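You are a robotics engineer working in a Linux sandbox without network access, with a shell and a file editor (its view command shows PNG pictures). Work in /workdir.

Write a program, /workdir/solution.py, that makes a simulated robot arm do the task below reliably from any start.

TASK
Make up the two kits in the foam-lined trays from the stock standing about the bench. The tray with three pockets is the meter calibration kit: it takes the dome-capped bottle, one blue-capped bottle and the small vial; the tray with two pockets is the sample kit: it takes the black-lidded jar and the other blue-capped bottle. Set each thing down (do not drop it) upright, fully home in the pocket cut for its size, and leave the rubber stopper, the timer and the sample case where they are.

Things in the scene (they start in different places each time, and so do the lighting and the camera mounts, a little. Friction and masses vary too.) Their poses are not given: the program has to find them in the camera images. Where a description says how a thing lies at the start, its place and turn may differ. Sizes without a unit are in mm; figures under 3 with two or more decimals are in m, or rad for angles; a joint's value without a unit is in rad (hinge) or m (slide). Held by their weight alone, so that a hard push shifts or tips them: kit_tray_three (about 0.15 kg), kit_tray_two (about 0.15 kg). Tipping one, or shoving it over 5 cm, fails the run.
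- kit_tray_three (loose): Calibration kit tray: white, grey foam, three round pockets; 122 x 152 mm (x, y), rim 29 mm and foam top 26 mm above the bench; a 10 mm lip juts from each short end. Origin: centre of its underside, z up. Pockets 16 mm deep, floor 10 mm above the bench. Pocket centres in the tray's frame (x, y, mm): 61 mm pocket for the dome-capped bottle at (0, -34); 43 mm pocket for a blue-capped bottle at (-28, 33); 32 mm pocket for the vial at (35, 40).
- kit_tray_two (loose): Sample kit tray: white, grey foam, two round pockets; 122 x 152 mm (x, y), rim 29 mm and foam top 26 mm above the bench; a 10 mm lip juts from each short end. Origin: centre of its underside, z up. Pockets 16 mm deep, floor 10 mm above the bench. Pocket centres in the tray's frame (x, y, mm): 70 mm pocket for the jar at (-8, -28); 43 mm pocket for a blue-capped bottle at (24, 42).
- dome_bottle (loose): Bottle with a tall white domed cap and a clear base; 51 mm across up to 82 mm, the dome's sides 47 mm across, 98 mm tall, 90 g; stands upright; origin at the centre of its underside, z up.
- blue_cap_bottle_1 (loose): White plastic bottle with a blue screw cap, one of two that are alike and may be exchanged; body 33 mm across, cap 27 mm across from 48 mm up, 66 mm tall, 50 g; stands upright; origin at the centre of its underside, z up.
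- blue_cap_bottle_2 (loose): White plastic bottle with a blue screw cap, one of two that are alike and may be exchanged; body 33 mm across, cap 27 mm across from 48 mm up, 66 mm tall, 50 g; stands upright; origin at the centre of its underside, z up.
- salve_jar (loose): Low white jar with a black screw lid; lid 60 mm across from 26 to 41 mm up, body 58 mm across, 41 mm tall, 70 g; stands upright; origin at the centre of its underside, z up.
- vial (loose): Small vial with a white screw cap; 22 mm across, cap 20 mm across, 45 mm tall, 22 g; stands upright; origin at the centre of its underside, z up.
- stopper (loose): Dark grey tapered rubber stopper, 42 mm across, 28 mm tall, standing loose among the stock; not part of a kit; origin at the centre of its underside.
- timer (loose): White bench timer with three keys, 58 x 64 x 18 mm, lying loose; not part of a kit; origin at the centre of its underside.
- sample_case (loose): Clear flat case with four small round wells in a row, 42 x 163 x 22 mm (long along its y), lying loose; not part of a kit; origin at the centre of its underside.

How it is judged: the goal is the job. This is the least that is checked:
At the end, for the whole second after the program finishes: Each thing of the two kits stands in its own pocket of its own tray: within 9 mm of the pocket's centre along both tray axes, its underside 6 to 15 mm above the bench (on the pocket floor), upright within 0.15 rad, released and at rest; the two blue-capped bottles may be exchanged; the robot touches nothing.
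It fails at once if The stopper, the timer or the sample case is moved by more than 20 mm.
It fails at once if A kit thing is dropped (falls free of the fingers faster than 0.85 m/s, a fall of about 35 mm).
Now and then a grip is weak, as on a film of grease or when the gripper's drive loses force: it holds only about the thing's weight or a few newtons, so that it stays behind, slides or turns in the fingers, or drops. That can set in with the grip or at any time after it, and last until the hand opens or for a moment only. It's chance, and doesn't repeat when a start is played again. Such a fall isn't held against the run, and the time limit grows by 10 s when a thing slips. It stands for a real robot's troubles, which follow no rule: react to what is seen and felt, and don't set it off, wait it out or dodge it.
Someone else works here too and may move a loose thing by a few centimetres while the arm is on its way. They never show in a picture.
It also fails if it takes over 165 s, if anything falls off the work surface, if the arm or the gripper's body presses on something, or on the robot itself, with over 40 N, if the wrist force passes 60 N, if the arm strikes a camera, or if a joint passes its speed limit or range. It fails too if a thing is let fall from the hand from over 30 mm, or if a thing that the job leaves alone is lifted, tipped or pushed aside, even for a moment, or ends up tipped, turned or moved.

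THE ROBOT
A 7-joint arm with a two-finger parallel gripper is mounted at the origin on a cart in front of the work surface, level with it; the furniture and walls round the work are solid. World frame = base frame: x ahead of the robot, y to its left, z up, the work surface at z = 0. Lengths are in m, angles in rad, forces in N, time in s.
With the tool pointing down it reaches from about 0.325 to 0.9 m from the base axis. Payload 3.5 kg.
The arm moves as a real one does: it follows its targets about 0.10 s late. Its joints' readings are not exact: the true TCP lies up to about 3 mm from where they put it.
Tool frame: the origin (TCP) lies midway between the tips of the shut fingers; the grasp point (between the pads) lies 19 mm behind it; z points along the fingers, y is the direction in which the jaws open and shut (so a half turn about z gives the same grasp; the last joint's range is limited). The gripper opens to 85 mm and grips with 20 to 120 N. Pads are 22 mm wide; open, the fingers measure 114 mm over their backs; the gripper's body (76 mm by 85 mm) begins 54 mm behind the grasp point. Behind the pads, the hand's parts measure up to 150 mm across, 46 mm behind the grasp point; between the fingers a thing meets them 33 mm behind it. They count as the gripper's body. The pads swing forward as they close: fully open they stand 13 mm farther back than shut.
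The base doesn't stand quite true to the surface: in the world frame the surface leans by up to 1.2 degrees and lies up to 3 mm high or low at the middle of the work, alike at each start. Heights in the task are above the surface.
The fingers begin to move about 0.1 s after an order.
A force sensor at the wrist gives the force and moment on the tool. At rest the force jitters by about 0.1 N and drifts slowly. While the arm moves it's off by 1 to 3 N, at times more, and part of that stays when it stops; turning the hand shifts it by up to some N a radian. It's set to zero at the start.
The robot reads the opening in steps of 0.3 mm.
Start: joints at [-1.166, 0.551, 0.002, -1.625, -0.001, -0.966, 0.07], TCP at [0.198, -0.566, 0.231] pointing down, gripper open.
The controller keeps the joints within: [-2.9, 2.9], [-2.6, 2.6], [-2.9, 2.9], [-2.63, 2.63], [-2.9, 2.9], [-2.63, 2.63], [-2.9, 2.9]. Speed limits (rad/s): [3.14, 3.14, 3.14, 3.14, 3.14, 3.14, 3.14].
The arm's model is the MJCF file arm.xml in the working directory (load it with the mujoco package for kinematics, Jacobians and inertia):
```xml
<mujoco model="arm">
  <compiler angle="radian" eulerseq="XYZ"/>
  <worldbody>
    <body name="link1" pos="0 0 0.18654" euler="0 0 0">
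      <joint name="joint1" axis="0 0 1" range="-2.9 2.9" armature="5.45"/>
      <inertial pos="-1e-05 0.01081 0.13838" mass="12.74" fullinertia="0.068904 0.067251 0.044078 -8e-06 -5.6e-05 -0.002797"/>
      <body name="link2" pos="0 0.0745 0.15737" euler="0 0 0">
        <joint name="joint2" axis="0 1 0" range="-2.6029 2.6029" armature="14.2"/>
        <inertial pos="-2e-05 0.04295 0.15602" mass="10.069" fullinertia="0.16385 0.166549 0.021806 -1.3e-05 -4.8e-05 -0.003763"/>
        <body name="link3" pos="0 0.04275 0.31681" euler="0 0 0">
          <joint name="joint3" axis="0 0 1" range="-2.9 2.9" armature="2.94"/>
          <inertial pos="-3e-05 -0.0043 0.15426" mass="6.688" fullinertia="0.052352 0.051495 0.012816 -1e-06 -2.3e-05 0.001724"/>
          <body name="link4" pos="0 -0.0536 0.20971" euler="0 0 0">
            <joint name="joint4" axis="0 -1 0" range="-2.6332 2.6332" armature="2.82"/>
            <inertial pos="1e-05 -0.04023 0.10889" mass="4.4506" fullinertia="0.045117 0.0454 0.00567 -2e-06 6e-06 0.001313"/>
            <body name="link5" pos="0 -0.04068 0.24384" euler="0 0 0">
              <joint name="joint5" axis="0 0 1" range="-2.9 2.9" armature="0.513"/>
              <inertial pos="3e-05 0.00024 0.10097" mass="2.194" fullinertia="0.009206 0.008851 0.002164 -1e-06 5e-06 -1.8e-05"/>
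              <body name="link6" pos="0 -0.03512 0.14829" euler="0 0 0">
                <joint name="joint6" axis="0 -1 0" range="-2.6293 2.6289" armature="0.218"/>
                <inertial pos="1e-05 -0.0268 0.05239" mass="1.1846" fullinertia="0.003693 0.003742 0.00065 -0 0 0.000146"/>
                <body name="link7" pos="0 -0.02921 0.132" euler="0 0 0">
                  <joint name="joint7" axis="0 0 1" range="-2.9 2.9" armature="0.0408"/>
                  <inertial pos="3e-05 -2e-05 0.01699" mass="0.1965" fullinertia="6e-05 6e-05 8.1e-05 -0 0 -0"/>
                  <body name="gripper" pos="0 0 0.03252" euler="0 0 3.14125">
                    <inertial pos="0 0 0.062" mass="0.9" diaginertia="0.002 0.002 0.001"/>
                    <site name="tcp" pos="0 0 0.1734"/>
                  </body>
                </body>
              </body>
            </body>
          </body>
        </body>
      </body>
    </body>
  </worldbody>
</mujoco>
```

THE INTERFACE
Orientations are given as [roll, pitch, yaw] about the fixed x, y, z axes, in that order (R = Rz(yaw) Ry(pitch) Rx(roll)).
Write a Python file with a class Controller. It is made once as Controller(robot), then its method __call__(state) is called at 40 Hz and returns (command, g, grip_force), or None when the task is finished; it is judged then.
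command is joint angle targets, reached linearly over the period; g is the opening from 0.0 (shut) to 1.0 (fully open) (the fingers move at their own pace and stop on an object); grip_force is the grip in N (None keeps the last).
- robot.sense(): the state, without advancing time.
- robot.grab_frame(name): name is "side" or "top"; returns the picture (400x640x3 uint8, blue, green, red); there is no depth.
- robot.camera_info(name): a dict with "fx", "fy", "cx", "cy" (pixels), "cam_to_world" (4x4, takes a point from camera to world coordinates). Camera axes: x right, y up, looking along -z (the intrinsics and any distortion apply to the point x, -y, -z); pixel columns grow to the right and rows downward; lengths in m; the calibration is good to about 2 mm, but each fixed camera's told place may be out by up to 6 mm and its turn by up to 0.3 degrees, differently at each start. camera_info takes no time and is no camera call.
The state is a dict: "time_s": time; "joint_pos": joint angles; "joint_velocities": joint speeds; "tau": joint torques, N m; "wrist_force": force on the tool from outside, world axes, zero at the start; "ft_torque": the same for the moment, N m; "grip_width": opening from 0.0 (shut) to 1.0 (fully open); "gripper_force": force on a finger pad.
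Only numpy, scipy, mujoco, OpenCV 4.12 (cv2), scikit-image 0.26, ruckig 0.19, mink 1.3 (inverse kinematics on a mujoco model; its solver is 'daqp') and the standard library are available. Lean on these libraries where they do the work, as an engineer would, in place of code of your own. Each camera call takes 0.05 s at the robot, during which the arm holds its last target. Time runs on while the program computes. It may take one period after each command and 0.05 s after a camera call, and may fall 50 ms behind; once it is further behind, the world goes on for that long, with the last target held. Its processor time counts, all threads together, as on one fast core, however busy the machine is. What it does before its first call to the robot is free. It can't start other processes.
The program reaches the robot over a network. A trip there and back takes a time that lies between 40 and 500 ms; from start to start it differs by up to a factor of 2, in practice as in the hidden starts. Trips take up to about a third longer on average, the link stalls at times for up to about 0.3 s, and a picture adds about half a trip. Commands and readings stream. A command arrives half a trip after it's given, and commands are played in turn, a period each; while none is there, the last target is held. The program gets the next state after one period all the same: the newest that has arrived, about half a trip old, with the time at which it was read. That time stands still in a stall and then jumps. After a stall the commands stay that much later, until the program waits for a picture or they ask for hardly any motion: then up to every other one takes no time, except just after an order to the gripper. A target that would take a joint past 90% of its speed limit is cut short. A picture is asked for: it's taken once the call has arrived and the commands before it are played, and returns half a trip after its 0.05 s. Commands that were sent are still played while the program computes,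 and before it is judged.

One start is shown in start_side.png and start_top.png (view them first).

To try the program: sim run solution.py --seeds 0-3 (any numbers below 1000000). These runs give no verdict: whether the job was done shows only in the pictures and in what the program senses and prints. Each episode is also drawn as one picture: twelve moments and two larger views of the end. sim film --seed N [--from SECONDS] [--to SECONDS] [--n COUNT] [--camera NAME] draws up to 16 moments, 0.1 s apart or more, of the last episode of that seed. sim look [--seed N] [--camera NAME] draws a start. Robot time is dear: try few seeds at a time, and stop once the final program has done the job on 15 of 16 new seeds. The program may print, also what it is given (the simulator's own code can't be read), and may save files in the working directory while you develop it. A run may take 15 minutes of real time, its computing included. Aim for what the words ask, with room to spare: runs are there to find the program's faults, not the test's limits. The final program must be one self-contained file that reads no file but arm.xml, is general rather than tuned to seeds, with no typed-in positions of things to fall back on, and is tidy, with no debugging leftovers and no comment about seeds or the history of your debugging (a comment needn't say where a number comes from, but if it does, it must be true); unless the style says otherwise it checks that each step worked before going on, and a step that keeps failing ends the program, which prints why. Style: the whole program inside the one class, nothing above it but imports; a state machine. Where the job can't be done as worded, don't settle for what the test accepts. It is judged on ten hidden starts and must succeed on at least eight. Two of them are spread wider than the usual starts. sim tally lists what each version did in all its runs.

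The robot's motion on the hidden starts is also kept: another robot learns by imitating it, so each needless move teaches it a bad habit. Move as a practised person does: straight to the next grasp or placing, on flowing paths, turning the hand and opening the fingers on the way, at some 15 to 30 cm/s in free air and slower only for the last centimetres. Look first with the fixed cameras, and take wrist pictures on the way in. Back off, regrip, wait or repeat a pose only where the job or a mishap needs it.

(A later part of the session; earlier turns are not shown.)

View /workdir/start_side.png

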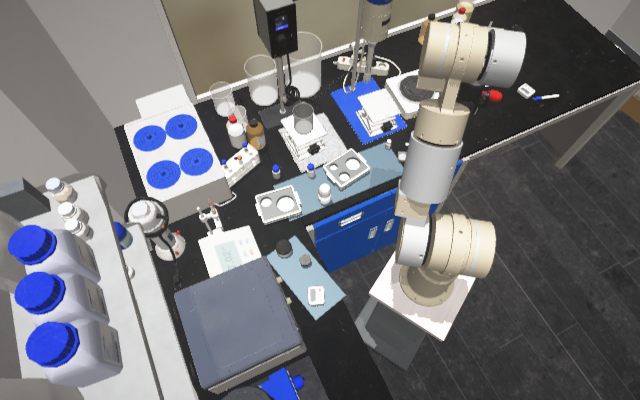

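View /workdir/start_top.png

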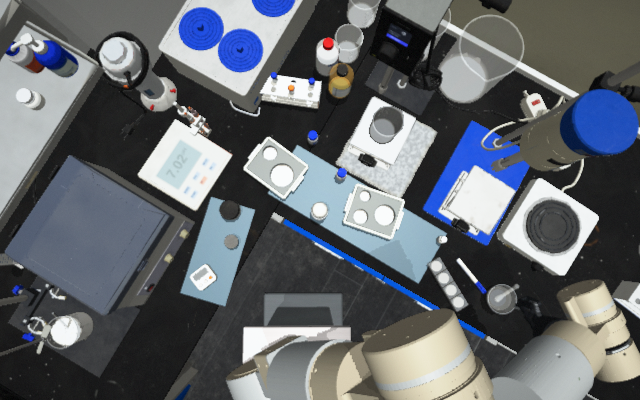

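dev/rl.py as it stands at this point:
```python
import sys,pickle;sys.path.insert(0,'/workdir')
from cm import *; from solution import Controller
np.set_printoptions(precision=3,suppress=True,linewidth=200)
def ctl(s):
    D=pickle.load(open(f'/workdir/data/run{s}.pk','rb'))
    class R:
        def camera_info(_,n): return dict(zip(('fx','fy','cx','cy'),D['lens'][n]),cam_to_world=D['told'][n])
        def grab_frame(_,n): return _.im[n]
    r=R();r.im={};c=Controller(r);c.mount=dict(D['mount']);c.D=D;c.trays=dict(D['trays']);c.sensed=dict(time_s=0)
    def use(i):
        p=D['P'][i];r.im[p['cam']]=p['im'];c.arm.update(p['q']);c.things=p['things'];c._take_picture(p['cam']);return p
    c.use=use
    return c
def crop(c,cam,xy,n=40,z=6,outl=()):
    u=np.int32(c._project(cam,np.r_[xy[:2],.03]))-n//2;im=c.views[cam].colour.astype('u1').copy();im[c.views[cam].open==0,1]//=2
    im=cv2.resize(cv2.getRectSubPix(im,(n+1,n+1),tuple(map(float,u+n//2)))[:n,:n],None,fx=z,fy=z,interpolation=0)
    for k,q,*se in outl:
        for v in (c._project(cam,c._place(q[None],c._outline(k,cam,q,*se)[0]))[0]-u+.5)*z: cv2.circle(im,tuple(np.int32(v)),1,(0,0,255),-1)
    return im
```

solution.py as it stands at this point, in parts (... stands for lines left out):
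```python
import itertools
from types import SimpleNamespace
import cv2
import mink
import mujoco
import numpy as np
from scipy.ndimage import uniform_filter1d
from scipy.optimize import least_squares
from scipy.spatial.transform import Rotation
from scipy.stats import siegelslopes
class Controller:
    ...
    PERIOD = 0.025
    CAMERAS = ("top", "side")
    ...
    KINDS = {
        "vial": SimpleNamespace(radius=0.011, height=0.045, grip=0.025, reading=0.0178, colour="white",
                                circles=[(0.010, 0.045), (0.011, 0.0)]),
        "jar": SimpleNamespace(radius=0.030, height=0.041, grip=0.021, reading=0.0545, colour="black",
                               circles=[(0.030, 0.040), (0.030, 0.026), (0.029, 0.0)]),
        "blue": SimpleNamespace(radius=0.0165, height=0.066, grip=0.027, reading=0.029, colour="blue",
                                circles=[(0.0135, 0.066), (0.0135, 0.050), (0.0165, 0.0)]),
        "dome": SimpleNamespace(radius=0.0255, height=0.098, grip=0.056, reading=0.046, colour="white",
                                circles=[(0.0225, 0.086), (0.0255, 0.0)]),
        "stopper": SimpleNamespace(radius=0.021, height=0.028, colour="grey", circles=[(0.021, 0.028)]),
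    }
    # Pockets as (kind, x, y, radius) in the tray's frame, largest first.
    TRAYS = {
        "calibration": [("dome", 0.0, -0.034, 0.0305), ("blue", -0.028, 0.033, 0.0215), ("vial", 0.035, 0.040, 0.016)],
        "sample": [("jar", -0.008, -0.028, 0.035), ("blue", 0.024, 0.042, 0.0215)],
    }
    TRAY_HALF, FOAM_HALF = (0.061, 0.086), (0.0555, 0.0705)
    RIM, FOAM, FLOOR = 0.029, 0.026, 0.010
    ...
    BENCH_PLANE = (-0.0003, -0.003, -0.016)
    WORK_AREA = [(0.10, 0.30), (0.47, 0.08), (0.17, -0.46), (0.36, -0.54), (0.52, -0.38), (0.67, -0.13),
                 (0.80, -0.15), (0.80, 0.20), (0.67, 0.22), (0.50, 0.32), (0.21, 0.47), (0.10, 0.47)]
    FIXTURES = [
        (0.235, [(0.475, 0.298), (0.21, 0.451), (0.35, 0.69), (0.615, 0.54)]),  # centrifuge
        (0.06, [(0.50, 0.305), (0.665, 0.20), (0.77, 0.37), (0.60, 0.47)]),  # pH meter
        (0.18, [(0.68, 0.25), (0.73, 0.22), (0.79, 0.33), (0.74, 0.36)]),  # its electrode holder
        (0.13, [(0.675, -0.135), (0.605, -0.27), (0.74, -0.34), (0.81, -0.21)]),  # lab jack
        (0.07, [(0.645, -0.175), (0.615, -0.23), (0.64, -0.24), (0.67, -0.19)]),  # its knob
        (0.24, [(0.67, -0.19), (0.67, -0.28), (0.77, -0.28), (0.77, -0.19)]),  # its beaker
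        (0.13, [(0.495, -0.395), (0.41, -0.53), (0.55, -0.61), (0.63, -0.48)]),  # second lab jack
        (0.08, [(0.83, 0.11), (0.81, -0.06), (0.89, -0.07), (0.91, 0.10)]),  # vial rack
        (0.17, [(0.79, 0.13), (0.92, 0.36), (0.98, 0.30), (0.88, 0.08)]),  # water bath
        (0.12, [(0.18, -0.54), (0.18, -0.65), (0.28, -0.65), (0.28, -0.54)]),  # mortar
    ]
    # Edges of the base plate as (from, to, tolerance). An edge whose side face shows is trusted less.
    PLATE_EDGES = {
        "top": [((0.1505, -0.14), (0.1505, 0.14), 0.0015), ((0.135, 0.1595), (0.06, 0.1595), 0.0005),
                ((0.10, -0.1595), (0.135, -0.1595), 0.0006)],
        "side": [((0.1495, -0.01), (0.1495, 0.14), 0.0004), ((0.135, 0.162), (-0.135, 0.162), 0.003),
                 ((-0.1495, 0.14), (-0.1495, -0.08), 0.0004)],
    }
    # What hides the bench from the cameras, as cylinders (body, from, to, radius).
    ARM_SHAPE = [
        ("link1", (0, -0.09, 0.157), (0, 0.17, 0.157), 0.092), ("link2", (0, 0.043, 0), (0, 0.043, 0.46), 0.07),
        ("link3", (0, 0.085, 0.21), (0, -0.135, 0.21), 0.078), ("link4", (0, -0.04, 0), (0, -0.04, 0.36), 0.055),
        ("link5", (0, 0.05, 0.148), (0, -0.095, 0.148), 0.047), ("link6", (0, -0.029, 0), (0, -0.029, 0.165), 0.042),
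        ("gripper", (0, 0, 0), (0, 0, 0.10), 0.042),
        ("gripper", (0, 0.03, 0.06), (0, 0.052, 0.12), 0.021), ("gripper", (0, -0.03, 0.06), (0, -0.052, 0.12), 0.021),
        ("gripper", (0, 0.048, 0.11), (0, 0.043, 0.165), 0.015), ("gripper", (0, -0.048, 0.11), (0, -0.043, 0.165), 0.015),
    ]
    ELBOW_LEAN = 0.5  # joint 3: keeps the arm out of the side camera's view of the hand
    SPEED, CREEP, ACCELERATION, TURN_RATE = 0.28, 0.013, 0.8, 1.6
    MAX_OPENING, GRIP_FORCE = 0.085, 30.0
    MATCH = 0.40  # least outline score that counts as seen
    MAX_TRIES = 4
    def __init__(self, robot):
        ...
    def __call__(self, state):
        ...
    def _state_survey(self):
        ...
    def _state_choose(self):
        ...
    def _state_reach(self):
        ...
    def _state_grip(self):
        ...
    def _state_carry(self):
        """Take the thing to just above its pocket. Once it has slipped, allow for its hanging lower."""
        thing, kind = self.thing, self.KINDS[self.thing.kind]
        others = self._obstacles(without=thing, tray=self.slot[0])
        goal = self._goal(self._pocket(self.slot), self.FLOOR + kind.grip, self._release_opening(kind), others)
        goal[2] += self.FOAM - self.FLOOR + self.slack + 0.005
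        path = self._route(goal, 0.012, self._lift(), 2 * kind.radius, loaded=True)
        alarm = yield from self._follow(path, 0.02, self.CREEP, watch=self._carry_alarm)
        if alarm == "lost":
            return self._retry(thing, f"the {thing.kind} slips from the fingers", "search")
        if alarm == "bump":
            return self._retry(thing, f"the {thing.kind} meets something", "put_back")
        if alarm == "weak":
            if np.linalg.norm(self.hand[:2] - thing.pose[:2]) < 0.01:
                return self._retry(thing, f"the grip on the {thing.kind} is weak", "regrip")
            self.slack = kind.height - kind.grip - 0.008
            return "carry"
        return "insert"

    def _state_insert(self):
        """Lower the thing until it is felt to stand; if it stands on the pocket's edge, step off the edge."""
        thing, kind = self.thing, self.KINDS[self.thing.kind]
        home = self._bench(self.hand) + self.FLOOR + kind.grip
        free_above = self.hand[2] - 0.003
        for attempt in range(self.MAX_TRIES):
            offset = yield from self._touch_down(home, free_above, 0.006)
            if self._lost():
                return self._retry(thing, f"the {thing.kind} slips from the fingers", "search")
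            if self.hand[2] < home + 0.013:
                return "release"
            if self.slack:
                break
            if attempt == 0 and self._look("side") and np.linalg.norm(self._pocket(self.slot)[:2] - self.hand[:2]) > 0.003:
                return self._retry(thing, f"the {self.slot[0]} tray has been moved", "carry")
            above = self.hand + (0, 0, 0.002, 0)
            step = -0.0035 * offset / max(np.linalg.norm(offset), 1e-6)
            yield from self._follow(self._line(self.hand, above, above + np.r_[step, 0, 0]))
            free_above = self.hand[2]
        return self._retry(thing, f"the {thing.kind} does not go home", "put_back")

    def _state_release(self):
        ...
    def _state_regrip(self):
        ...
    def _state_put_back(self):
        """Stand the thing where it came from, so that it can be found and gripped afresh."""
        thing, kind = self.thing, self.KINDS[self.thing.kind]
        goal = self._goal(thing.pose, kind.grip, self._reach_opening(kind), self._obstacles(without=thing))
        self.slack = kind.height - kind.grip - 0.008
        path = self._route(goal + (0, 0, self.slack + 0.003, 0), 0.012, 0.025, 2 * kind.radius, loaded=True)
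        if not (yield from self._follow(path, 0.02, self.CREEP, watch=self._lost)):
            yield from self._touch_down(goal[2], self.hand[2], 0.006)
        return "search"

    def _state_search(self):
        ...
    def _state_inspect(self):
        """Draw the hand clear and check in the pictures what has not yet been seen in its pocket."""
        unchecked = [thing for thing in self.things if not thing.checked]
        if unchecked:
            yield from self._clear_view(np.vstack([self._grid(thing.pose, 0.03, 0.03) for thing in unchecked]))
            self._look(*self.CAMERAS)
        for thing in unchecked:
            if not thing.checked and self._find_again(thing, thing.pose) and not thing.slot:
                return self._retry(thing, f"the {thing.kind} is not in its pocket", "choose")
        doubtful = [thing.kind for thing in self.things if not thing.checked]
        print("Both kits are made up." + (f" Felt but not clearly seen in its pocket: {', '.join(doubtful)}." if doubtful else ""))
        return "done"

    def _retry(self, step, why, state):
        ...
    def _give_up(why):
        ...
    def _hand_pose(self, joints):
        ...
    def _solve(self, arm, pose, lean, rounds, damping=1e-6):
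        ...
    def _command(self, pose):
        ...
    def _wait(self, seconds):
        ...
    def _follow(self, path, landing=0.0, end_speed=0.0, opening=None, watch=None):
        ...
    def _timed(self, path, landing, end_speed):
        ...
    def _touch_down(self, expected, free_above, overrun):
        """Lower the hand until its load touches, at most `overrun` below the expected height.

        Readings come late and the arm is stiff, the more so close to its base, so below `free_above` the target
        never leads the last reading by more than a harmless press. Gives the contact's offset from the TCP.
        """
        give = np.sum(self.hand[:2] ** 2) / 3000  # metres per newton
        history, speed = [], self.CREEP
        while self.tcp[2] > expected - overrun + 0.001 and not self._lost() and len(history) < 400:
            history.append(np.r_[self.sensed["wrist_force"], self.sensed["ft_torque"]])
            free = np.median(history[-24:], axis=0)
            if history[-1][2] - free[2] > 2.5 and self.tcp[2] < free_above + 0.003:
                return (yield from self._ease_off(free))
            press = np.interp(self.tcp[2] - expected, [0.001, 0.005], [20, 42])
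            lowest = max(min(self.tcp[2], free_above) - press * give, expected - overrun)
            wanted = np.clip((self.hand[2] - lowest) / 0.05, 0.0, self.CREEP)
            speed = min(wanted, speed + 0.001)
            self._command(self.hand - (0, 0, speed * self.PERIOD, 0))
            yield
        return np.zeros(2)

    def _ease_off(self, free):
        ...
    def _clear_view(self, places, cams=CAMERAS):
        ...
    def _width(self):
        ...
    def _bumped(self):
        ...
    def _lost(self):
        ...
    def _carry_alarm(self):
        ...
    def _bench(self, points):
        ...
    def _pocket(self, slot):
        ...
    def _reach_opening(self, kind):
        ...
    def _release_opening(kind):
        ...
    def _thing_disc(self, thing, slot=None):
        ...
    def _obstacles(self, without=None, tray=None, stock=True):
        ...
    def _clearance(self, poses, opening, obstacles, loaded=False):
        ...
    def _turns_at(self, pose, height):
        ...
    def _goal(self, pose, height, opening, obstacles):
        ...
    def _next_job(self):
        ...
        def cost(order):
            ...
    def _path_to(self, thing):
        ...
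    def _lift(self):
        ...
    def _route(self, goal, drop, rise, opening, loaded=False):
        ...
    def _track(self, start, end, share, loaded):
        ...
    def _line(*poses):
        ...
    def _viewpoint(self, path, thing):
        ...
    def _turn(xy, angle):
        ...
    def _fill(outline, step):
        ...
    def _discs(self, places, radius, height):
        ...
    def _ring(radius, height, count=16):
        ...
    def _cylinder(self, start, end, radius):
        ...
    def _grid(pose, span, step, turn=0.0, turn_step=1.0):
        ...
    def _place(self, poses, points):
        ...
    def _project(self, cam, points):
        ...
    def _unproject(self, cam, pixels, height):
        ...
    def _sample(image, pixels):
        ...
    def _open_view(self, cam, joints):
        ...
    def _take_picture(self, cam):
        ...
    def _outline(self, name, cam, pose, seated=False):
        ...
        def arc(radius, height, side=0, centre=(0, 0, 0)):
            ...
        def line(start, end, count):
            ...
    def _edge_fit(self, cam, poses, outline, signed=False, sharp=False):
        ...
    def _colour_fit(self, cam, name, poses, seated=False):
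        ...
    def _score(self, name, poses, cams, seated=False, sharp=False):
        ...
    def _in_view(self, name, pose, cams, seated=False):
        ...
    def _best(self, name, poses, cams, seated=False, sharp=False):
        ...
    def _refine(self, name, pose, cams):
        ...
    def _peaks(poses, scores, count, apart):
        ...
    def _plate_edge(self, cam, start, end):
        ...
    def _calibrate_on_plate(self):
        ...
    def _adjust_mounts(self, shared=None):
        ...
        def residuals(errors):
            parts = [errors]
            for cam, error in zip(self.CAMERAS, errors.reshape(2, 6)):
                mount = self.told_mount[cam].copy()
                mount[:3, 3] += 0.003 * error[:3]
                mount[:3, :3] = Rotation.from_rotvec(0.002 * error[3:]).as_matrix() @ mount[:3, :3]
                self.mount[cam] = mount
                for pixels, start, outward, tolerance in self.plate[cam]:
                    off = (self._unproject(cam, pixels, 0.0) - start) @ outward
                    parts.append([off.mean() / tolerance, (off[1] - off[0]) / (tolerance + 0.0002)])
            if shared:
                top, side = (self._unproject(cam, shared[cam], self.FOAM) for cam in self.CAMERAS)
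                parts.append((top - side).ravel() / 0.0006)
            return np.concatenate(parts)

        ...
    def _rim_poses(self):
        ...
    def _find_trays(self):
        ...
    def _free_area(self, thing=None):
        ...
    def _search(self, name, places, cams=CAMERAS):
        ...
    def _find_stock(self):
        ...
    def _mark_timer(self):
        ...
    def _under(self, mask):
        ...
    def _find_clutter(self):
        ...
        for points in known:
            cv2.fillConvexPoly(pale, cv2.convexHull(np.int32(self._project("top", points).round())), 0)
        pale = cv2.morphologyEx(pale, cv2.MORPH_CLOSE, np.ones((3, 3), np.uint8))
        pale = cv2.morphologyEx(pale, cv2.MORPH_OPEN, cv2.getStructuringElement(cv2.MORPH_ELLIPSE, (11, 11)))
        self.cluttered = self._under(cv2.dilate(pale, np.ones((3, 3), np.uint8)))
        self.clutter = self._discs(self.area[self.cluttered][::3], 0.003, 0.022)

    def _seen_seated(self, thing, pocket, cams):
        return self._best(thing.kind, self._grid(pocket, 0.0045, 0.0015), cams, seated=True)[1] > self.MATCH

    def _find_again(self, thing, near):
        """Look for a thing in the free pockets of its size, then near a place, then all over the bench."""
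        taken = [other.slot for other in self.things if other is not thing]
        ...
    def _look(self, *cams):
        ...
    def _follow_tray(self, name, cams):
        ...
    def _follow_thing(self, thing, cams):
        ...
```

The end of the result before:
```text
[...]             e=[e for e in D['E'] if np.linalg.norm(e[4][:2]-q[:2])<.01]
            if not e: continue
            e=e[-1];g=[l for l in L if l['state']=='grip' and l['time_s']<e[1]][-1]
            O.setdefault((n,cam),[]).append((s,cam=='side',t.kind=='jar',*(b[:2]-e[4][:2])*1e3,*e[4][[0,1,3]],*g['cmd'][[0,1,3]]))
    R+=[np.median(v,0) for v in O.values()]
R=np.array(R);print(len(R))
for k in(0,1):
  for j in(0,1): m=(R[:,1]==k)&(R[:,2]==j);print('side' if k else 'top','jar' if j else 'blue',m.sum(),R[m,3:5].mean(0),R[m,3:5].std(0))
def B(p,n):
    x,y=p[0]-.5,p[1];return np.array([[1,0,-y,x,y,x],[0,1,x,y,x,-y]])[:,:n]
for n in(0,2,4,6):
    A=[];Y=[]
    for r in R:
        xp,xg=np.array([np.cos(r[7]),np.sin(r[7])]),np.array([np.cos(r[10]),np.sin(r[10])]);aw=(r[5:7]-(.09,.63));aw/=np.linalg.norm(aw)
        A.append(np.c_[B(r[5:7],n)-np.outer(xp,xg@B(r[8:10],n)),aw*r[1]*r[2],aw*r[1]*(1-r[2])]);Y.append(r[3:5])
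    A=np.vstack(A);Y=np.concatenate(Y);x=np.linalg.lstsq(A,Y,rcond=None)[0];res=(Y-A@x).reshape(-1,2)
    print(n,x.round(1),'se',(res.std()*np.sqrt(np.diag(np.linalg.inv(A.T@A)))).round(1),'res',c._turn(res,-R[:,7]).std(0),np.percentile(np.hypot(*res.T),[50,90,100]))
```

```bash
cd /workdir && cat -n solution.py | sed -n '700,784p;993,1100p'; cat dev/j.py dev/n.py dev/off.py dev/dry.py
```

```text
   700	    def _take_picture(self, cam):
   701	        """Keep a picture's colours and its edges, the latter evened out against shadow and contrast."""
   702	        colour = self.robot.grab_frame(cam).astype(np.float32)
   703	        tone = cv2.GaussianBlur(cv2.sqrt(colour + 10), (0, 0), 0.5)
   704	        dx, dy = cv2.Scharr(tone, -1, 1, 0, scale=1 / 32), cv2.Scharr(tone, -1, 0, 1, scale=1 / 32)
   705	        xx, yy, xy = (cv2.transform(product, np.full((1, 3), 1 / 3)) for product in (dx * dx, dy * dy, dx * dy))
   706	        self.views[cam] = SimpleNamespace(colour=colour, edges=cv2.merge([xx - yy, 2 * xy, xx + yy]),
   707	                                          slope=cv2.merge([dx[..., 2], dy[..., 2]]), open=self._open_view(cam, self.arm.q))
   708	
   709	    def _outline(self, name, cam, pose, seated=False):
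   710	        """Points and tangents, in its own frame, of the edges that a camera sees of a tray or an upright thing.
   711	
   712	        A tray's edges run with the white side on their left.
   713	        """
   714	        eye = self.mount[cam][:3, 3]
   715	        away = self._turn((pose[:2] - eye[:2]) / eye[2], -pose[2])  # apparent shift per metre of height
   716	        slant = np.linalg.norm(away)
   717	        pieces = []
   718	
   719	        def arc(radius, height, side=0, centre=(0, 0, 0)):
   720	            points, tangents = self._ring(radius, height, max(16, int(radius * 1200)))
   721	            keep = side * (points[:, :2] @ away) >= 0
   722	            pieces.append((points[keep] + centre, tangents[keep]))
   723	
   724	        def line(start, end, count):
   725	            along = np.subtract(end, start)
   726	            pieces.append((np.linspace(start, end, count), np.tile(along / np.linalg.norm(along), (count, 1))))
   727	
   728	        if name in self.TRAYS:
   729	            for _, x, y, radius in self.TRAYS[name]:
   730	                arc(radius, self.FOAM, -1, (x, y, 0))
   731	                arc(radius, self.FLOOR, 1, (x, y, 0))
   732	            x, y = self.FOAM_HALF
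   733	            for side in (-1, 1):
   734	                z_long, z_short = np.where(side * away < 0, self.RIM, self.FOAM)
   735	                line((side * x, side * 0.062, z_long), (side * x, -side * 0.062, z_long), 20)
   736	                line((-side * 0.047, side * y, z_short), (side * 0.047, side * y, z_short), 16)
   737	        else:
   738	            (radius, top), *lower = self.KINDS[name].circles
   739	            arc(radius, top, 0 if name in ("vial", "stopper") or slant < 0.1 else 1)
   740	            above = top
   741	            for radius, height in lower:
   742	                if (height and slant >= 0.1) or (not seated and slant * (above - height) > 0.005):
   743	                    arc(radius, height, -1)
   744	                above = height
   745	            if lower and slant * top > 0.012 and not seated:
   746	                x, y = radius * self._turn(away / slant, np.pi / 2)
   747	                line((x, y, 0.6 * top), (x, y, 0.1 * top), int(slant * top / 0.005))
   748	                line((-x, -y, 0.1 * top), (-x, -y, 0.6 * top), int(slant * top / 0.005))
   749	        points, tangents = (np.vstack(part) for part in zip(*pieces))
   750	        return points + (0, 0, self.FLOOR if seated else 0.0), tangents
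   751	
   752	    def _edge_fit(self, cam, poses, outline, signed=False, sharp=False):
   753	        """Per pose and outline point: how well the picture's edge agrees with it, and whether it is in view."""
   754	        view, (points, tangents) = self.views[cam], outline
   755	        pixels = self._project(cam, self._place(poses, points))
   756	        along = self._project(cam, self._place(poses, points + 0.001 * tangents)) - pixels
   757	        x, y = np.moveaxis(along, -1, 0) / np.hypot(along[..., 0], along[..., 1])
   758	        if signed:
   759	            dx, dy = np.moveaxis(self._sample(view.slope, pixels), -1, 0)
   760	            fit = (y * dx - x * dy) / np.sqrt(dx * dx + dy * dy + 0.16)
   761	        else:
   762	            cos, sin, power = np.moveaxis(self._sample(view.edges, pixels), -1, 0)
   763	            fit = ((y * y - x * x) * cos - 2 * x * y * sin) / (power + 0.0225) ** (0.6 if sharp else 1.0)
   764	        return fit, self._sample(view.open, pixels)
   765	
   766	    def _colour_fit(self, cam, name, poses, seated=False):
   767	        """How much of a thing's top, of what is in view, has the right colour."""
   768	        radius, height = self.KINDS[name].circles[0]
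   769	        pixels = self._project(cam, self._place(poses, self._ring(radius / 2, height + seated * self.FLOOR, 5)[0]))
   770	        blue, green, red = np.moveaxis(self._sample(self.views[cam].colour, pixels), -1, 0)
   771	        tint = (blue - red) / (blue + 10)
   772	        neutral = np.interp(tint, [-0.3, -0.18, 0.11, 0.19], [0, 1, 1, 0])
   773	        colour = self.KINDS[name].colour
   774	        if colour == "blue":
   775	            fit = np.interp((blue - green) / (blue + 10), [0.18, 0.32], [0, 1]) * np.interp(blue, [50, 80], [0, 1])
   776	        elif colour == "black":
   777	            fit = np.interp(blue, [95, 130], [1, 0])
   778	        elif colour == "white":
   779	            fit = neutral * np.interp(green, [65, 110], [0, 1])
   780	        else:
   781	            fit = neutral * np.interp(green, [30, 50, 180, 220], [0, 1, 1, 0])
   782	        seen = self._sample(self.views[cam].open, pixels)
   783	        return ((fit * seen).sum(1) + 0.01) / (seen.sum(1) + 0.01)
   784	
   993	    def _look(self, *cams):
   994	        """Take pictures, check what has been put in, and follow up what has been moved; True if something has."""
   995	        for cam in cams:
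   996	            self._take_picture(cam)
   997	        self.just_looked = True
   998	        moved = [self._follow_tray(name, cams) for name in self.trays]
   999	        for thing in self.things:
  1000	            thing.pose = self._pocket(thing.slot) if thing.slot else thing.pose
  1001	            in_hand = thing is self.thing and self.state == "insert"
  1002	            if thing.checked or in_hand or self._in_view(thing.kind, thing.pose, cams) < 0.4:
  1003	                continue
  1004	            if thing.slot:
  1005	                thing.checked = self._seen_seated(thing, thing.pose, cams)
  1006	            else:
  1007	                moved.append(self._follow_thing(thing, cams))
  1008	        return any(moved)
  1009	
  1010	    def _follow_tray(self, name, cams):
  1011	        pose = self.trays[name]
  1012	        if self._in_view(name, pose, cams) < 0.5:
  1013	            return False
  1014	        score = self._score(name, pose[None], cams)[0]
  1015	        near, best = self._best(name, self._grid(pose, 0.006, 0.002), cams)
  1016	        if best > 0.45 and best < score + 0.1:
  1017	            return False
  1018	        if best <= 0.45:
  1019	            near = self._best(name, self._grid(pose, 0.045, 0.003), cams)[0]
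  1020	        found, best = self._refine(name, self._best(name, self._grid(near, 0.009, 0.003, 0.24, 0.04), cams)[0], cams)
  1021	        if best > max(0.45, score + 0.1):
  1022	            self.trays[name] = found
  1023	        return self.trays[name] is found
  1024	
  1025	    def _follow_thing(self, thing, cams):
  1026	        here = self._grid(thing.pose, 0.003, 0.0015)
  1027	        score, contrast = (self._best(thing.kind, here, cams, sharp=sharp)[1] for sharp in (False, True))
  1028	        nearby = self._best(thing.kind, self._grid(thing.pose, 0.02, 0.002), cams, sharp=True)[1]
  1029	        thing.missing = False
  1030	        if score > 0.5 and nearby < 1.2 * contrast:
  1031	            return False
  1032	        places = self._free_area(thing)
  1033	        found, best = self._search(thing.kind, places[np.hypot(*(places[:, :2] - thing.pose[:2]).T) < 0.07], cams)
  1034	        thing.missing = score < 0.15 and best <= self.MATCH
  1035	        if best > max(self.MATCH, score) and self._score(thing.kind, found[None], cams, sharp=True)[0] > 1.2 * contrast:
  1036	            thing.pose = found
  1037	        return thing.pose is found
from off import *
for k,i in(('dome',2),('vial',4)):
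  for s in range(24):
    c=survey(load(s));t=c.things[i]
    if k=='dome': c._mark_timer();c.things=c.things[:3];c.stopper=None
    a=c._free_area(t);a=a[np.linalg.norm(a[:,:2]-t.pose[:2],axis=1)>.04]
    print('%.2f/%.2f'%(c._score(k,t.pose[None],c.CAMERAS)[0],c._search(k,a)[1]),end=' ')
  print()
from rl import *; import copy
SET=[]
for s in range(24):
    c=ctl(s);D=c.D
    for i,p in enumerate(D['P']):
        if i<2 or p['state']!='reach' or p['cur'] is None: continue
        t=p['things'][p['cur']];t0=D['P'][2]['things'][p['cur']]
        if np.linalg.norm(t.pose-t0.pose)>1e-6 or (t.kind=='dome' and s in(2,3,8,9,13,16,18,20,23)): continue
        c.use(i);SET.append((s,copy.copy(c),dict(c.views),p['cam'],t.kind,t.pose))
def ev(kind,label=''):
    E=[];S=[]
    for s,c,v,cam,k,q in SET:
        if k!=kind: continue
        c.views=v;pl=c._grid(q+(.011,-.007,0),.05,.004);f,sc=c._search(k,pl,[cam]);E.append(np.linalg.norm(f-q)*1e3);S.append(sc)
    print(kind,label,np.sort(E)[[len(E)//2,-5,-4,-3,-2,-1]].round(1),len(E),'score',np.sort(S)[[0,1,2,len(S)//2]].round(2))
K=Controller.KINDS
for k in('vial','jar','blue','dome'): ev(k)
for cs in([(.0225,.086),(.0235,.053),(.0255,0)],[(.0225,.086),(.022,.05),(.0255,0)],[(.0225,.086),(.0235,.053),(.0255,.028),(.0255,0)],[(.0225,.086),(.0235,.04),(.0255,0)],[(.0225,.086),(.0255,.028),(.0255,0)],[(.0225,.086),(.0245,.003)],[(.0225,.086),(.0235,.053),(.0245,.003)]):
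    K['dome'].circles=cs;ev('dome',cs)
for cs in([(.010,.045),(.0105,.002)],[(.010,.044),(.010,.035),(.011,0)]): K['vial'].circles=cs;ev('vial',cs)
for cs in([(.0295,.04),(.030,.026)],[(.0295,.04),(.030,.026),(.028,.002)]): K['jar'].circles=cs;ev('jar',cs)
# offline: survey on saved frames, then a purely kinematic dry run
import sys,time;sys.path.insert(0,'/workdir')
from cm import *; from solution import Controller
np.set_printoptions(precision=1,suppress=True,linewidth=200)
Q0=np.array([-1.1664,.5603,.0032,-1.6246,0,-.9655,.0703])
class R:
    def __init__(s,d): s.d=d
    def camera_info(s,n): return dict(zip(('fx','fy','cx','cy'),s.d[n+'_K']),cam_to_world=s.d[n+'_T'])
    def grab_frame(s,n): return s.d[n]
def survey(d):
    c=Controller(R(d));c.arm.update(Q0);c.hand=c._hand_pose(Q0);c.sensed=dict(time_s=0)
    t=time.time()
    try: next(c.running);print('FAIL')
    except StopIteration: pass
    c.cpu=time.time()-t
    return c
if __name__=='__main__':
  D={}
  for s in range(24):
    c=survey(load(s));o=''
    for k,q in list(c.trays.items())+[(t.kind,t.pose) for t in c.things]:
        o+=' %s %.2f'%(k[:4],c._score(k,q[None],c.CAMERAS)[0]);D.setdefault(k,[]).append((c._refine(k,q,['top'])[0]-c._refine(k,q,['side'])[0])*1e3)
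    t=time.time();j=c._next_job();print(s,o,c.stopper is not None,len(c.clutter),'cpu %.2f %.2f'%(c.cpu,time.time()-t),j[0].kind)
  for k,v in D.items(): print(k,np.mean(v,0),np.std(v,0),np.abs(v).max(0))
# kinematic dry run of the planner with ideal sensing
from off import *
import sys
for s in range(int(sys.argv[1]),int(sys.argv[2])):
    c=survey(load(s));c.state='choose';c.running=c._state_choose();c._look=lambda *a:None;c._find_again=lambda *a:False
    Q=[Q0]*10;w=.085;n=0;H=[];cp=0;out='';last=None;gap=1;ST=[]
    vp=c._viewpoint
    def v(path,th):
        global out
        r=vp(path,th);out+=' %s:%s d%.0f h%.0f'%(th.kind,r[1],1e3*np.linalg.norm(path[r[0],:2]-path[-1,:2]),1e3*(path[r[0],2]-path[-1,2]));return r
    c._viewpoint=v
    while True:
        q=Q[-10];p=c._hand_pose(q);F=np.zeros(3)
        k=c.thing and c.KINDS[c.thing.kind]
        w+=np.clip(max(c.opening,k.reading if k and c.state in('grip','carry','insert') else 0)-w,-.004,.004)
        if c.state=='insert': F[2]=max(0,(c._bench(p)+.01+k.grip-p[2])*1e4)
        t=time.time();r=c(dict(time_s=n*.025,joint_pos=q,wrist_force=F,ft_torque=np.zeros(3),grip_width=w/.085,gripper_force=30*(k is not None and w<k.reading+.001)));cp=max(cp,time.time()-t);n+=1
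        if r is None: break
        Q.append(r[0]);H.append(c.hand);ST.append(c.state)
    Q=np.array(Q);H=np.array(H);err=max(np.linalg.norm(c._hand_pose(q)[:3]-h[:3]) for q,h in zip(Q[10:],H))
    print(s,'T %.1f'%(n*.025),'cpu %.2f'%cp,'qd %.2f'%(abs(np.diff(Q,axis=0)).max()*40),'qdd %.1f'%(abs(np.diff(Q,2,axis=0)).max()*1600),'q7',Q[:,6].min().round(1),Q[:,6].max().round(1),'q4',Q[:,3].min().round(2),'err %.1f'%(err*1e3),out)
    i,j=np.unravel_index(abs(np.diff(Q,axis=0)).argmax(),(len(Q)-1,7));print('   peak joint',j+1,ST[i-10],H[i-10]*1e3,Q[i],np.diff(Q,axis=0)[i]*40)
    im=rect(load(s),'top')[200:900,300:1400];sv=np.zeros((300,1100,3),'u1');al=np.r_[0,np.cumsum(np.linalg.norm(np.diff(H[:,:2],axis=0),axis=1))]
    for h,st,a in zip(H,ST,al):
        col=(0,0,255) if st=='carry' else(0,255,0)
        cv2.circle(im,(int((Y1-h[1])*1e3-300),int((X1-h[0])*1e3-200)),2,col,-1);cv2.circle(sv,(int(a*330)%1100,int(290-h[2]*1e3)),1,col,-1)
    cv2.imwrite(f'pics/dry{s}.png',np.vstack([im,sv]))
```

```bash
cd /workdir && cp solution.py dev/v3.py && python - <<'E'
s=open('solution.py').read()
def rep(a,b):
    global s
    assert s.count(a)==1,a
    s=s.replace(a,b)
rep("circles=[(0.0225, 0.086), (0.0255, 0.0)]","circles=[(0.0225, 0.086), (0.0235, 0.053), (0.0245, 0.003)]")
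rep("if (height and slant >= 0.1) or","if (height > 0.01 and slant >= 0.1) or")
rep("""    # What hides the bench from""","""    HAND_EYE_OFFSET = (0.0018, 0.0011)  # measured mean of where things land, by the plate, less where they are sent
    # What hides the bench from""")
rep("off = (self._unproject(cam, pixels, 0.0) - start) @ outward","off = (self._unproject(cam, pixels, 0.0) + self.HAND_EYE_OFFSET - start) @ outward")
rep("""            self.slack = kind.height - kind.grip - 0.008
            return "carry"
        return "insert\"""","""            self.slack = kind.height - kind.grip - 0.008
            if np.linalg.norm(self.hand[:2] - goal[:2]) > 0.001:
                return "carry"
        return "insert\"""")
rep("""            if attempt == 0 and self._look("side") and np.linalg.norm(self._pocket(self.slot)[:2] - self.hand[:2]) > 0.003:
                return self._retry(thing, f"the {self.slot[0]} tray has been moved", "carry")
            above = self.hand + (0, 0, 0.002, 0)
            step = -0.0035 * offset / max(np.linalg.norm(offset), 1e-6)
            yield from self._follow(self._line(self.hand, above, above + np.r_[step, 0, 0]))
            free_above = self.hand[2]
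""","""            above = self.hand + (0, 0, 0.003, 0)
            step = -0.004 * offset / max(np.linalg.norm(offset), 1e-6)
            yield from self._follow(self._line(self.hand, above, above + np.r_[step, 0, 0]))
            free_above, pocket = self.hand[2] - 0.001, self._pocket(self.slot)
            if attempt == 0 and self._look("side") and np.linalg.norm(self._pocket(self.slot) - pocket) > 0.005:
                return self._retry(thing, f"the {self.slot[0]} tray has been moved", "carry")
""")
rep("""            if history[-1][2] - free[2] > 2.5 and self.tcp[2] < free_above + 0.003:
                return (yield from self._ease_off(free))
            press = np.interp(self.tcp[2] - expected, [0.001, 0.005], [20, 42])
""","""            touch, press = (np.interp(self.tcp[2] - expected, [0.001, 0.005], forces) for forces in ([2.2, 4.5], [14, 42]))
            if history[-1][2] - free[2] > touch and self.tcp[2] < free_above + 0.003:
                return (yield from self._ease_off(free))
""")
rep("""            yield from self._clear_view(np.vstack([self._grid(thing.pose, 0.03, 0.03) for thing in unchecked]))
            self._look(*self.CAMERAS)
        for thing in unchecked:
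            if not thing.checked and self._find_again(thing, thing.pose) and not thing.slot:
                return self._retry(thing, f"the {thing.kind} is not in its pocket", "choose")
        doubtful = [thing.kind for thing in self.things if not thing.checked]
        print("Both kits are made up." + (f" Felt but not clearly seen in its pocket: {', '.join(doubtful)}." if doubtful else ""))
        return "done"
""","""            yield from self._clear_view(np.vstack([self._grid(thing.pose, 0.02, 0.02) for thing in unchecked]), ["side"])
            self._look("side")
        else:
            yield from self._follow(self._line(self.hand, np.r_[self.hand[:2], 0.14, self.hand[3]]))
        for thing in unchecked:
            if not thing.checked and self._seen_empty(thing.slot):
                self.thing = thing
                return self._retry(thing, f"the {thing.kind} is not in its pocket", "search")
        doubtful = ", ".join(thing.kind for thing in self.things if not thing.checked)
        print(f"Finished. Felt to go home but not clearly seen there: {doubtful}." if doubtful else "Both kits are made up.")
        return "done"
""")
a=s.index("    def _seen_seated");b=s.index("    def _look(self")
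s=s[:a]+'''    def _seen_empty(self, slot):
        """The side camera sees the far edge of a pocket's floor, which a thing standing in it would hide."""
        pocket, radius = self._pocket(slot), self.TRAYS[slot[0]][slot[1]][3]
        away = pocket[:2] - self.mount["side"][:2, 3]
        points, tangents = self._ring(radius, self.FLOOR, 48)
        far = points[:, :2] @ away > 0.75 * radius * np.linalg.norm(away)
        fit, seen = self._edge_fit("side", self._grid(pocket, 0.0015, 0.0015), (points[far], tangents[far]), signed=True)
        return (fit * seen).mean(1).max() > 0.75

    def _seen_seated(self, name, slot):
        """The side camera sees a thing in the pocket. A white one is much like the pocket's own white floor."""
        pocket = self._pocket(slot)
        if self._in_view(name, pocket, ["side"], seated=True) < 0.8:
            return False
        score = self._best(name, self._grid(pocket, 0.0045, 0.0015), ["side"], seated=True)[1]
        return score > 0.25 and not self._seen_empty(slot) if self.KINDS[name].colour == "white" else score > 0.45

    def _find_again(self, thing, near):
        """Look for a thing on the bench near a place, then in a free pocket there, then all over the bench."""
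        places = self._free_area(thing)
        pose, score = self._search(thing.kind, places[np.hypot(*(places[:, :2] - near[:2]).T) < 0.05])
        if score < 0.85 * self.MATCH:
            taken = [other.slot for other in self.things if other is not thing]
            if (self.slot and self.slot not in taken and np.linalg.norm(self._pocket(self.slot) - near) < 0.03
                    and self._seen_seated(thing.kind, self.slot)):
                thing.pose, thing.slot, thing.checked = self._pocket(self.slot), self.slot, True
                return True
            pose, score = self._search(thing.kind, places)
            if score < 1.15 * self.MATCH:
                return False
        thing.pose, thing.slot, thing.missing = pose, None, False
        return True

'''+s[b:]
rep("""            if thing.checked or in_hand or self._in_view(thing.kind, thing.pose, cams) < 0.4:
                continue
            if thing.slot:
                thing.checked = self._seen_seated(thing, thing.pose, cams)
            else:
                moved.append(self._follow_thing(thing, cams))
""","""            if thing.slot:
                thing.checked = thing.checked or ("side" in cams and self._seen_seated(thing.kind, thing.slot))
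            elif not in_hand and self._in_view(thing.kind, thing.pose, cams) > 0.4:
                moved.append(self._follow_thing(thing, cams))
""")
rep("""                self.thing = thing
                return self._retry(thing, f"the {thing.kind} is not in""","""                self.thing, self.slot = thing, thing.slot
                return self._retry(thing, f"the {thing.kind} is not in""")
open('solution.py','w').write(s)
E
cat > dev/k2.py <<'E'
from rl import *
from collections import Counter
C=Counter()
for s in map(int,sys.argv[1:]):
    c=ctl(s);D=c.D;fin=D['things']
    for i,p in enumerate(D['P']):
        if i<1 or p['cam']!='side' or p['state']=='insert': continue
        c.use(i)
        for n,t in enumerate(p['things'] or fin):
            slot=fin[n].slot
            if not slot: continue
            q=c._pocket(slot);filled=bool(p['things']) and t.slot is not None
            if not filled and any(o.slot==slot for o in p['things']): continue
            if c._in_view(t.kind,q,['side'],True)<.8: continue
            k=(t.kind,'filled' if filled else 'empty','seated' if c._seen_seated(t.kind,slot) else '-','seenempty' if c._seen_empty(slot) else '-');C[k]+=1
            if k[1:3]==('empty','seated') or (filled and k[2]=='-'): print(s,i,k)
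for k in sorted(C): print(k,C[k])
E
cd dev; export OMP_NUM_THREADS=1; (cd ..; python dev/k2.py 0 1 2 3 4 5 6 7 9 10 11 12 13 14 15 17 19 20 21 22 23 & python dev/off.py > /tmp/o & python dev/j.py >/tmp/j; wait; cat /tmp/o /tmp/j)
```

```text
3 14 ('vial', 'filled', '-', 'seenempty')
5 11 ('vial', 'filled', '-', 'seenempty')
7 8 ('vial', 'filled', '-', '-')
10 5 ('vial', 'filled', '-', '-')
19 8 ('vial', 'filled', '-', '-')
('blue', 'empty', '-', 'seenempty') 133
('blue', 'filled', 'seated', '-') 69
('blue', 'filled', 'seated', 'seenempty') 48
('dome', 'empty', '-', 'seenempty') 82
('dome', 'filled', 'seated', '-') 30
('jar', 'empty', '-', 'seenempty') 68
('jar', 'filled', 'seated', '-') 45
('vial', 'empty', '-', 'seenempty') 59
('vial', 'filled', '-', '-') 3
('vial', 'filled', '-', 'seenempty') 2
('vial', 'filled', 'seated', '-') 67
0  cali 0.94 samp 0.95 blue 0.74 blue 0.63 dome 0.82 jar 0.67 vial 0.74 True 956 cpu 1.22 0.06 blue
1  cali 0.93 samp 0.94 blue 0.89 blue 0.68 dome 0.75 jar 0.86 vial 0.72 True 924 cpu 1.16 0.04 vial
2  cali 0.91 samp 0.94 blue 0.79 blue 0.66 dome 0.85 jar 0.75 vial 0.72 True 711 cpu 1.16 0.06 blue
3  cali 0.86 samp 0.87 blue 0.72 blue 0.68 dome 0.64 jar 0.62 vial 0.71 True 777 cpu 1.16 0.05 blue
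4  cali 0.91 samp 0.92 blue 0.80 blue 0.73 dome 0.73 jar 0.79 vial 0.81 True 826 cpu 1.29 0.06 blue
5  cali 0.83 samp 0.88 blue 0.74 blue 0.61 dome 0.77 jar 0.71 vial 0.56 True 877 cpu 1.34 0.05 vial
6  cali 0.87 samp 0.89 blue 0.80 blue 0.74 dome 0.68 jar 0.61 vial 0.73 True 762 cpu 1.19 0.05 dome
7  cali 0.94 samp 0.94 blue 0.78 blue 0.78 dome 0.69 jar 0.65 vial 0.71 True 673 cpu 1.00 0.05 vial
8  cali 0.81 samp 0.82 blue 0.86 blue 0.79 dome 0.66 jar 0.92 vial 0.57 True 895 cpu 1.09 0.06 dome
9  cali 0.80 samp 0.78 blue 0.75 blue 0.75 dome 0.87 jar 0.93 vial 0.63 True 758 cpu 1.17 0.05 vial
10  cali 0.92 samp 0.92 blue 0.87 blue 0.62 dome 0.81 jar 0.86 vial 0.67 True 928 cpu 1.02 0.03 vial
11  cali 0.94 samp 0.95 blue 0.79 blue 0.74 dome 0.86 jar 0.85 vial 0.68 True 756 cpu 0.72 0.03 blue
12  cali 0.93 samp 0.94 blue 0.85 blue 0.75 dome 0.80 jar 0.97 vial 0.69 True 743 cpu 0.72 0.03 vial
13  cali 0.92 samp 0.94 blue 0.90 blue 0.63 dome 0.87 jar 0.70 vial 0.86 True 760 cpu 0.77 0.03 blue
14  cali 0.92 samp 0.95 blue 0.80 blue 0.70 dome 0.85 jar 0.71 vial 0.59 True 915 cpu 1.14 0.03 vial
15  cali 0.81 samp 0.79 blue 0.78 blue 0.64 dome 0.78 jar 0.60 vial 0.58 True 940 cpu 1.24 0.05 vial
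16  cali 0.89 samp 0.90 blue 0.89 blue 0.77 dome 0.73 jar 0.84 vial 0.67 True 795 cpu 1.08 0.05 blue
17  cali 0.93 samp 0.94 blue 0.89 blue 0.64 dome 0.64 jar 0.76 vial 0.80 True 787 cpu 1.12 0.04 blue
18  cali 0.90 samp 0.93 blue 0.88 blue 0.64 dome 0.60 jar 0.93 vial 0.65 True 948 cpu 1.15 0.05 blue
19  cali 0.93 samp 0.95 blue 0.81 blue 0.80 dome 0.65 jar 0.91 vial 0.86 True 804 cpu 1.23 0.06 jar
20  cali 0.89 samp 0.92 blue 0.86 blue 0.63 dome 0.88 jar 0.90 vial 0.65 True 944 cpu 1.06 0.06 vial
21  cali 0.91 samp 0.91 blue 0.77 blue 0.71 dome 0.72 jar 0.82 vial 0.83 True 760 cpu 1.17 0.05 blue
22  cali 0.90 samp 0.91 blue 0.81 blue 0.72 dome 0.81 jar 0.83 vial 0.72 True 897 cpu 1.26 0.06 vial
23  cali 0.83 samp 0.83 blue 0.83 blue 0.75 dome 0.86 jar 0.68 vial 0.73 True 955 cpu 1.13 0.05 vial
calibration [-0.  -0.1 -1.7] [0.4 0.3 6.8] [ 0.6  0.6 20. ]
sample [ 0.  0. -5.] [0.4 0.2 5.6] [ 0.8  0.3 16. ]
blue [-0.3  0.5  0. ] [1.2 1.2 0. ] [4.3 3.3 0. ]
dome [-0.8  2.   0. ] [2.5 2.9 0. ] [8.  9.8 0. ]
jar [-1.1 -0.2  0. ] [2.1 2.3 0. ] [7.7 5.  0. ]
vial [-0.7  1.9  0. ] [1.6 1.3 0. ] [4.5 4.3 0. ]
0.82/0.33 0.75/0.54 0.85/0.31 0.64/0.29 0.73/0.23 0.77/0.20 0.68/0.31 0.69/0.37 0.66/0.45 0.87/0.25 0.81/0.60 0.86/0.33 0.80/0.33 0.87/0.47 0.85/0.23 0.78/0.51 0.73/0.26 0.64/0.29 0.60/0.34 0.65/0.23 0.88/0.39 0.72/0.34 0.81/0.38 0.86/0.24 
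0.74/0.25 0.72/0.14 0.72/0.23 0.71/0.19 0.81/0.20 0.56/0.31 0.73/0.23 0.71/0.18 0.57/0.28 0.63/0.15 0.67/0.19 0.68/0.18 0.69/0.19 0.86/0.14 0.59/0.16 0.58/0.19 0.67/0.09 0.80/0.06 0.65/0.20 0.86/0.11 0.65/0.18 0.83/0.37 0.72/0.16 0.73/0.14
```

```bash
cd /workdir && export OMP_NUM_THREADS=1; cat > dev/o.py <<'E'
from rl import *; import off
R=[]
for s,i in((3,14),(5,11),(7,8),(10,5),(19,8)):
    c=ctl(s);c.use(i);t=[t for t in c.things if t.kind=='vial'][0];R.append(crop(c,'side',c._pocket(t.slot)));print(s,i,len(c.D['P']))
R2=[];R3=[]
for s in(10,1,15,13,8):
    c=off.survey(load(s));t=c.things[2];c._mark_timer();c.things=c.things[:3];c.stopper=None
    a=c._free_area(t);a=a[np.linalg.norm(a[:,:2]-t.pose[:2],axis=1)>.04];q,sc=c._search('dome',a);print(q,sc)
    R2.append(crop(c,'top',q,60,4,[('dome',q)]));R3.append(crop(c,'side',q,60,4,[('dome',q)]))
cv2.imwrite('pics/a.png',np.vstack([np.hstack(r) for r in(R,R2,R3)]))
E
python dev/o.py
```

View /workdir/pics/a.png

```text
3 14 15
5 11 12
7 8 9
10 5 9
19 8 9
[ 0.4 -0.3  0. ] 0.5999739766120911
[ 0.5 -0.1  0. ] 0.5391532778739929
[ 0.5 -0.1  0. ] 0.5106140971183777
[ 0.5 -0.   0. ] 0.4735891819000244
[0.4 0.2 0. ] 0.45319032669067383
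```

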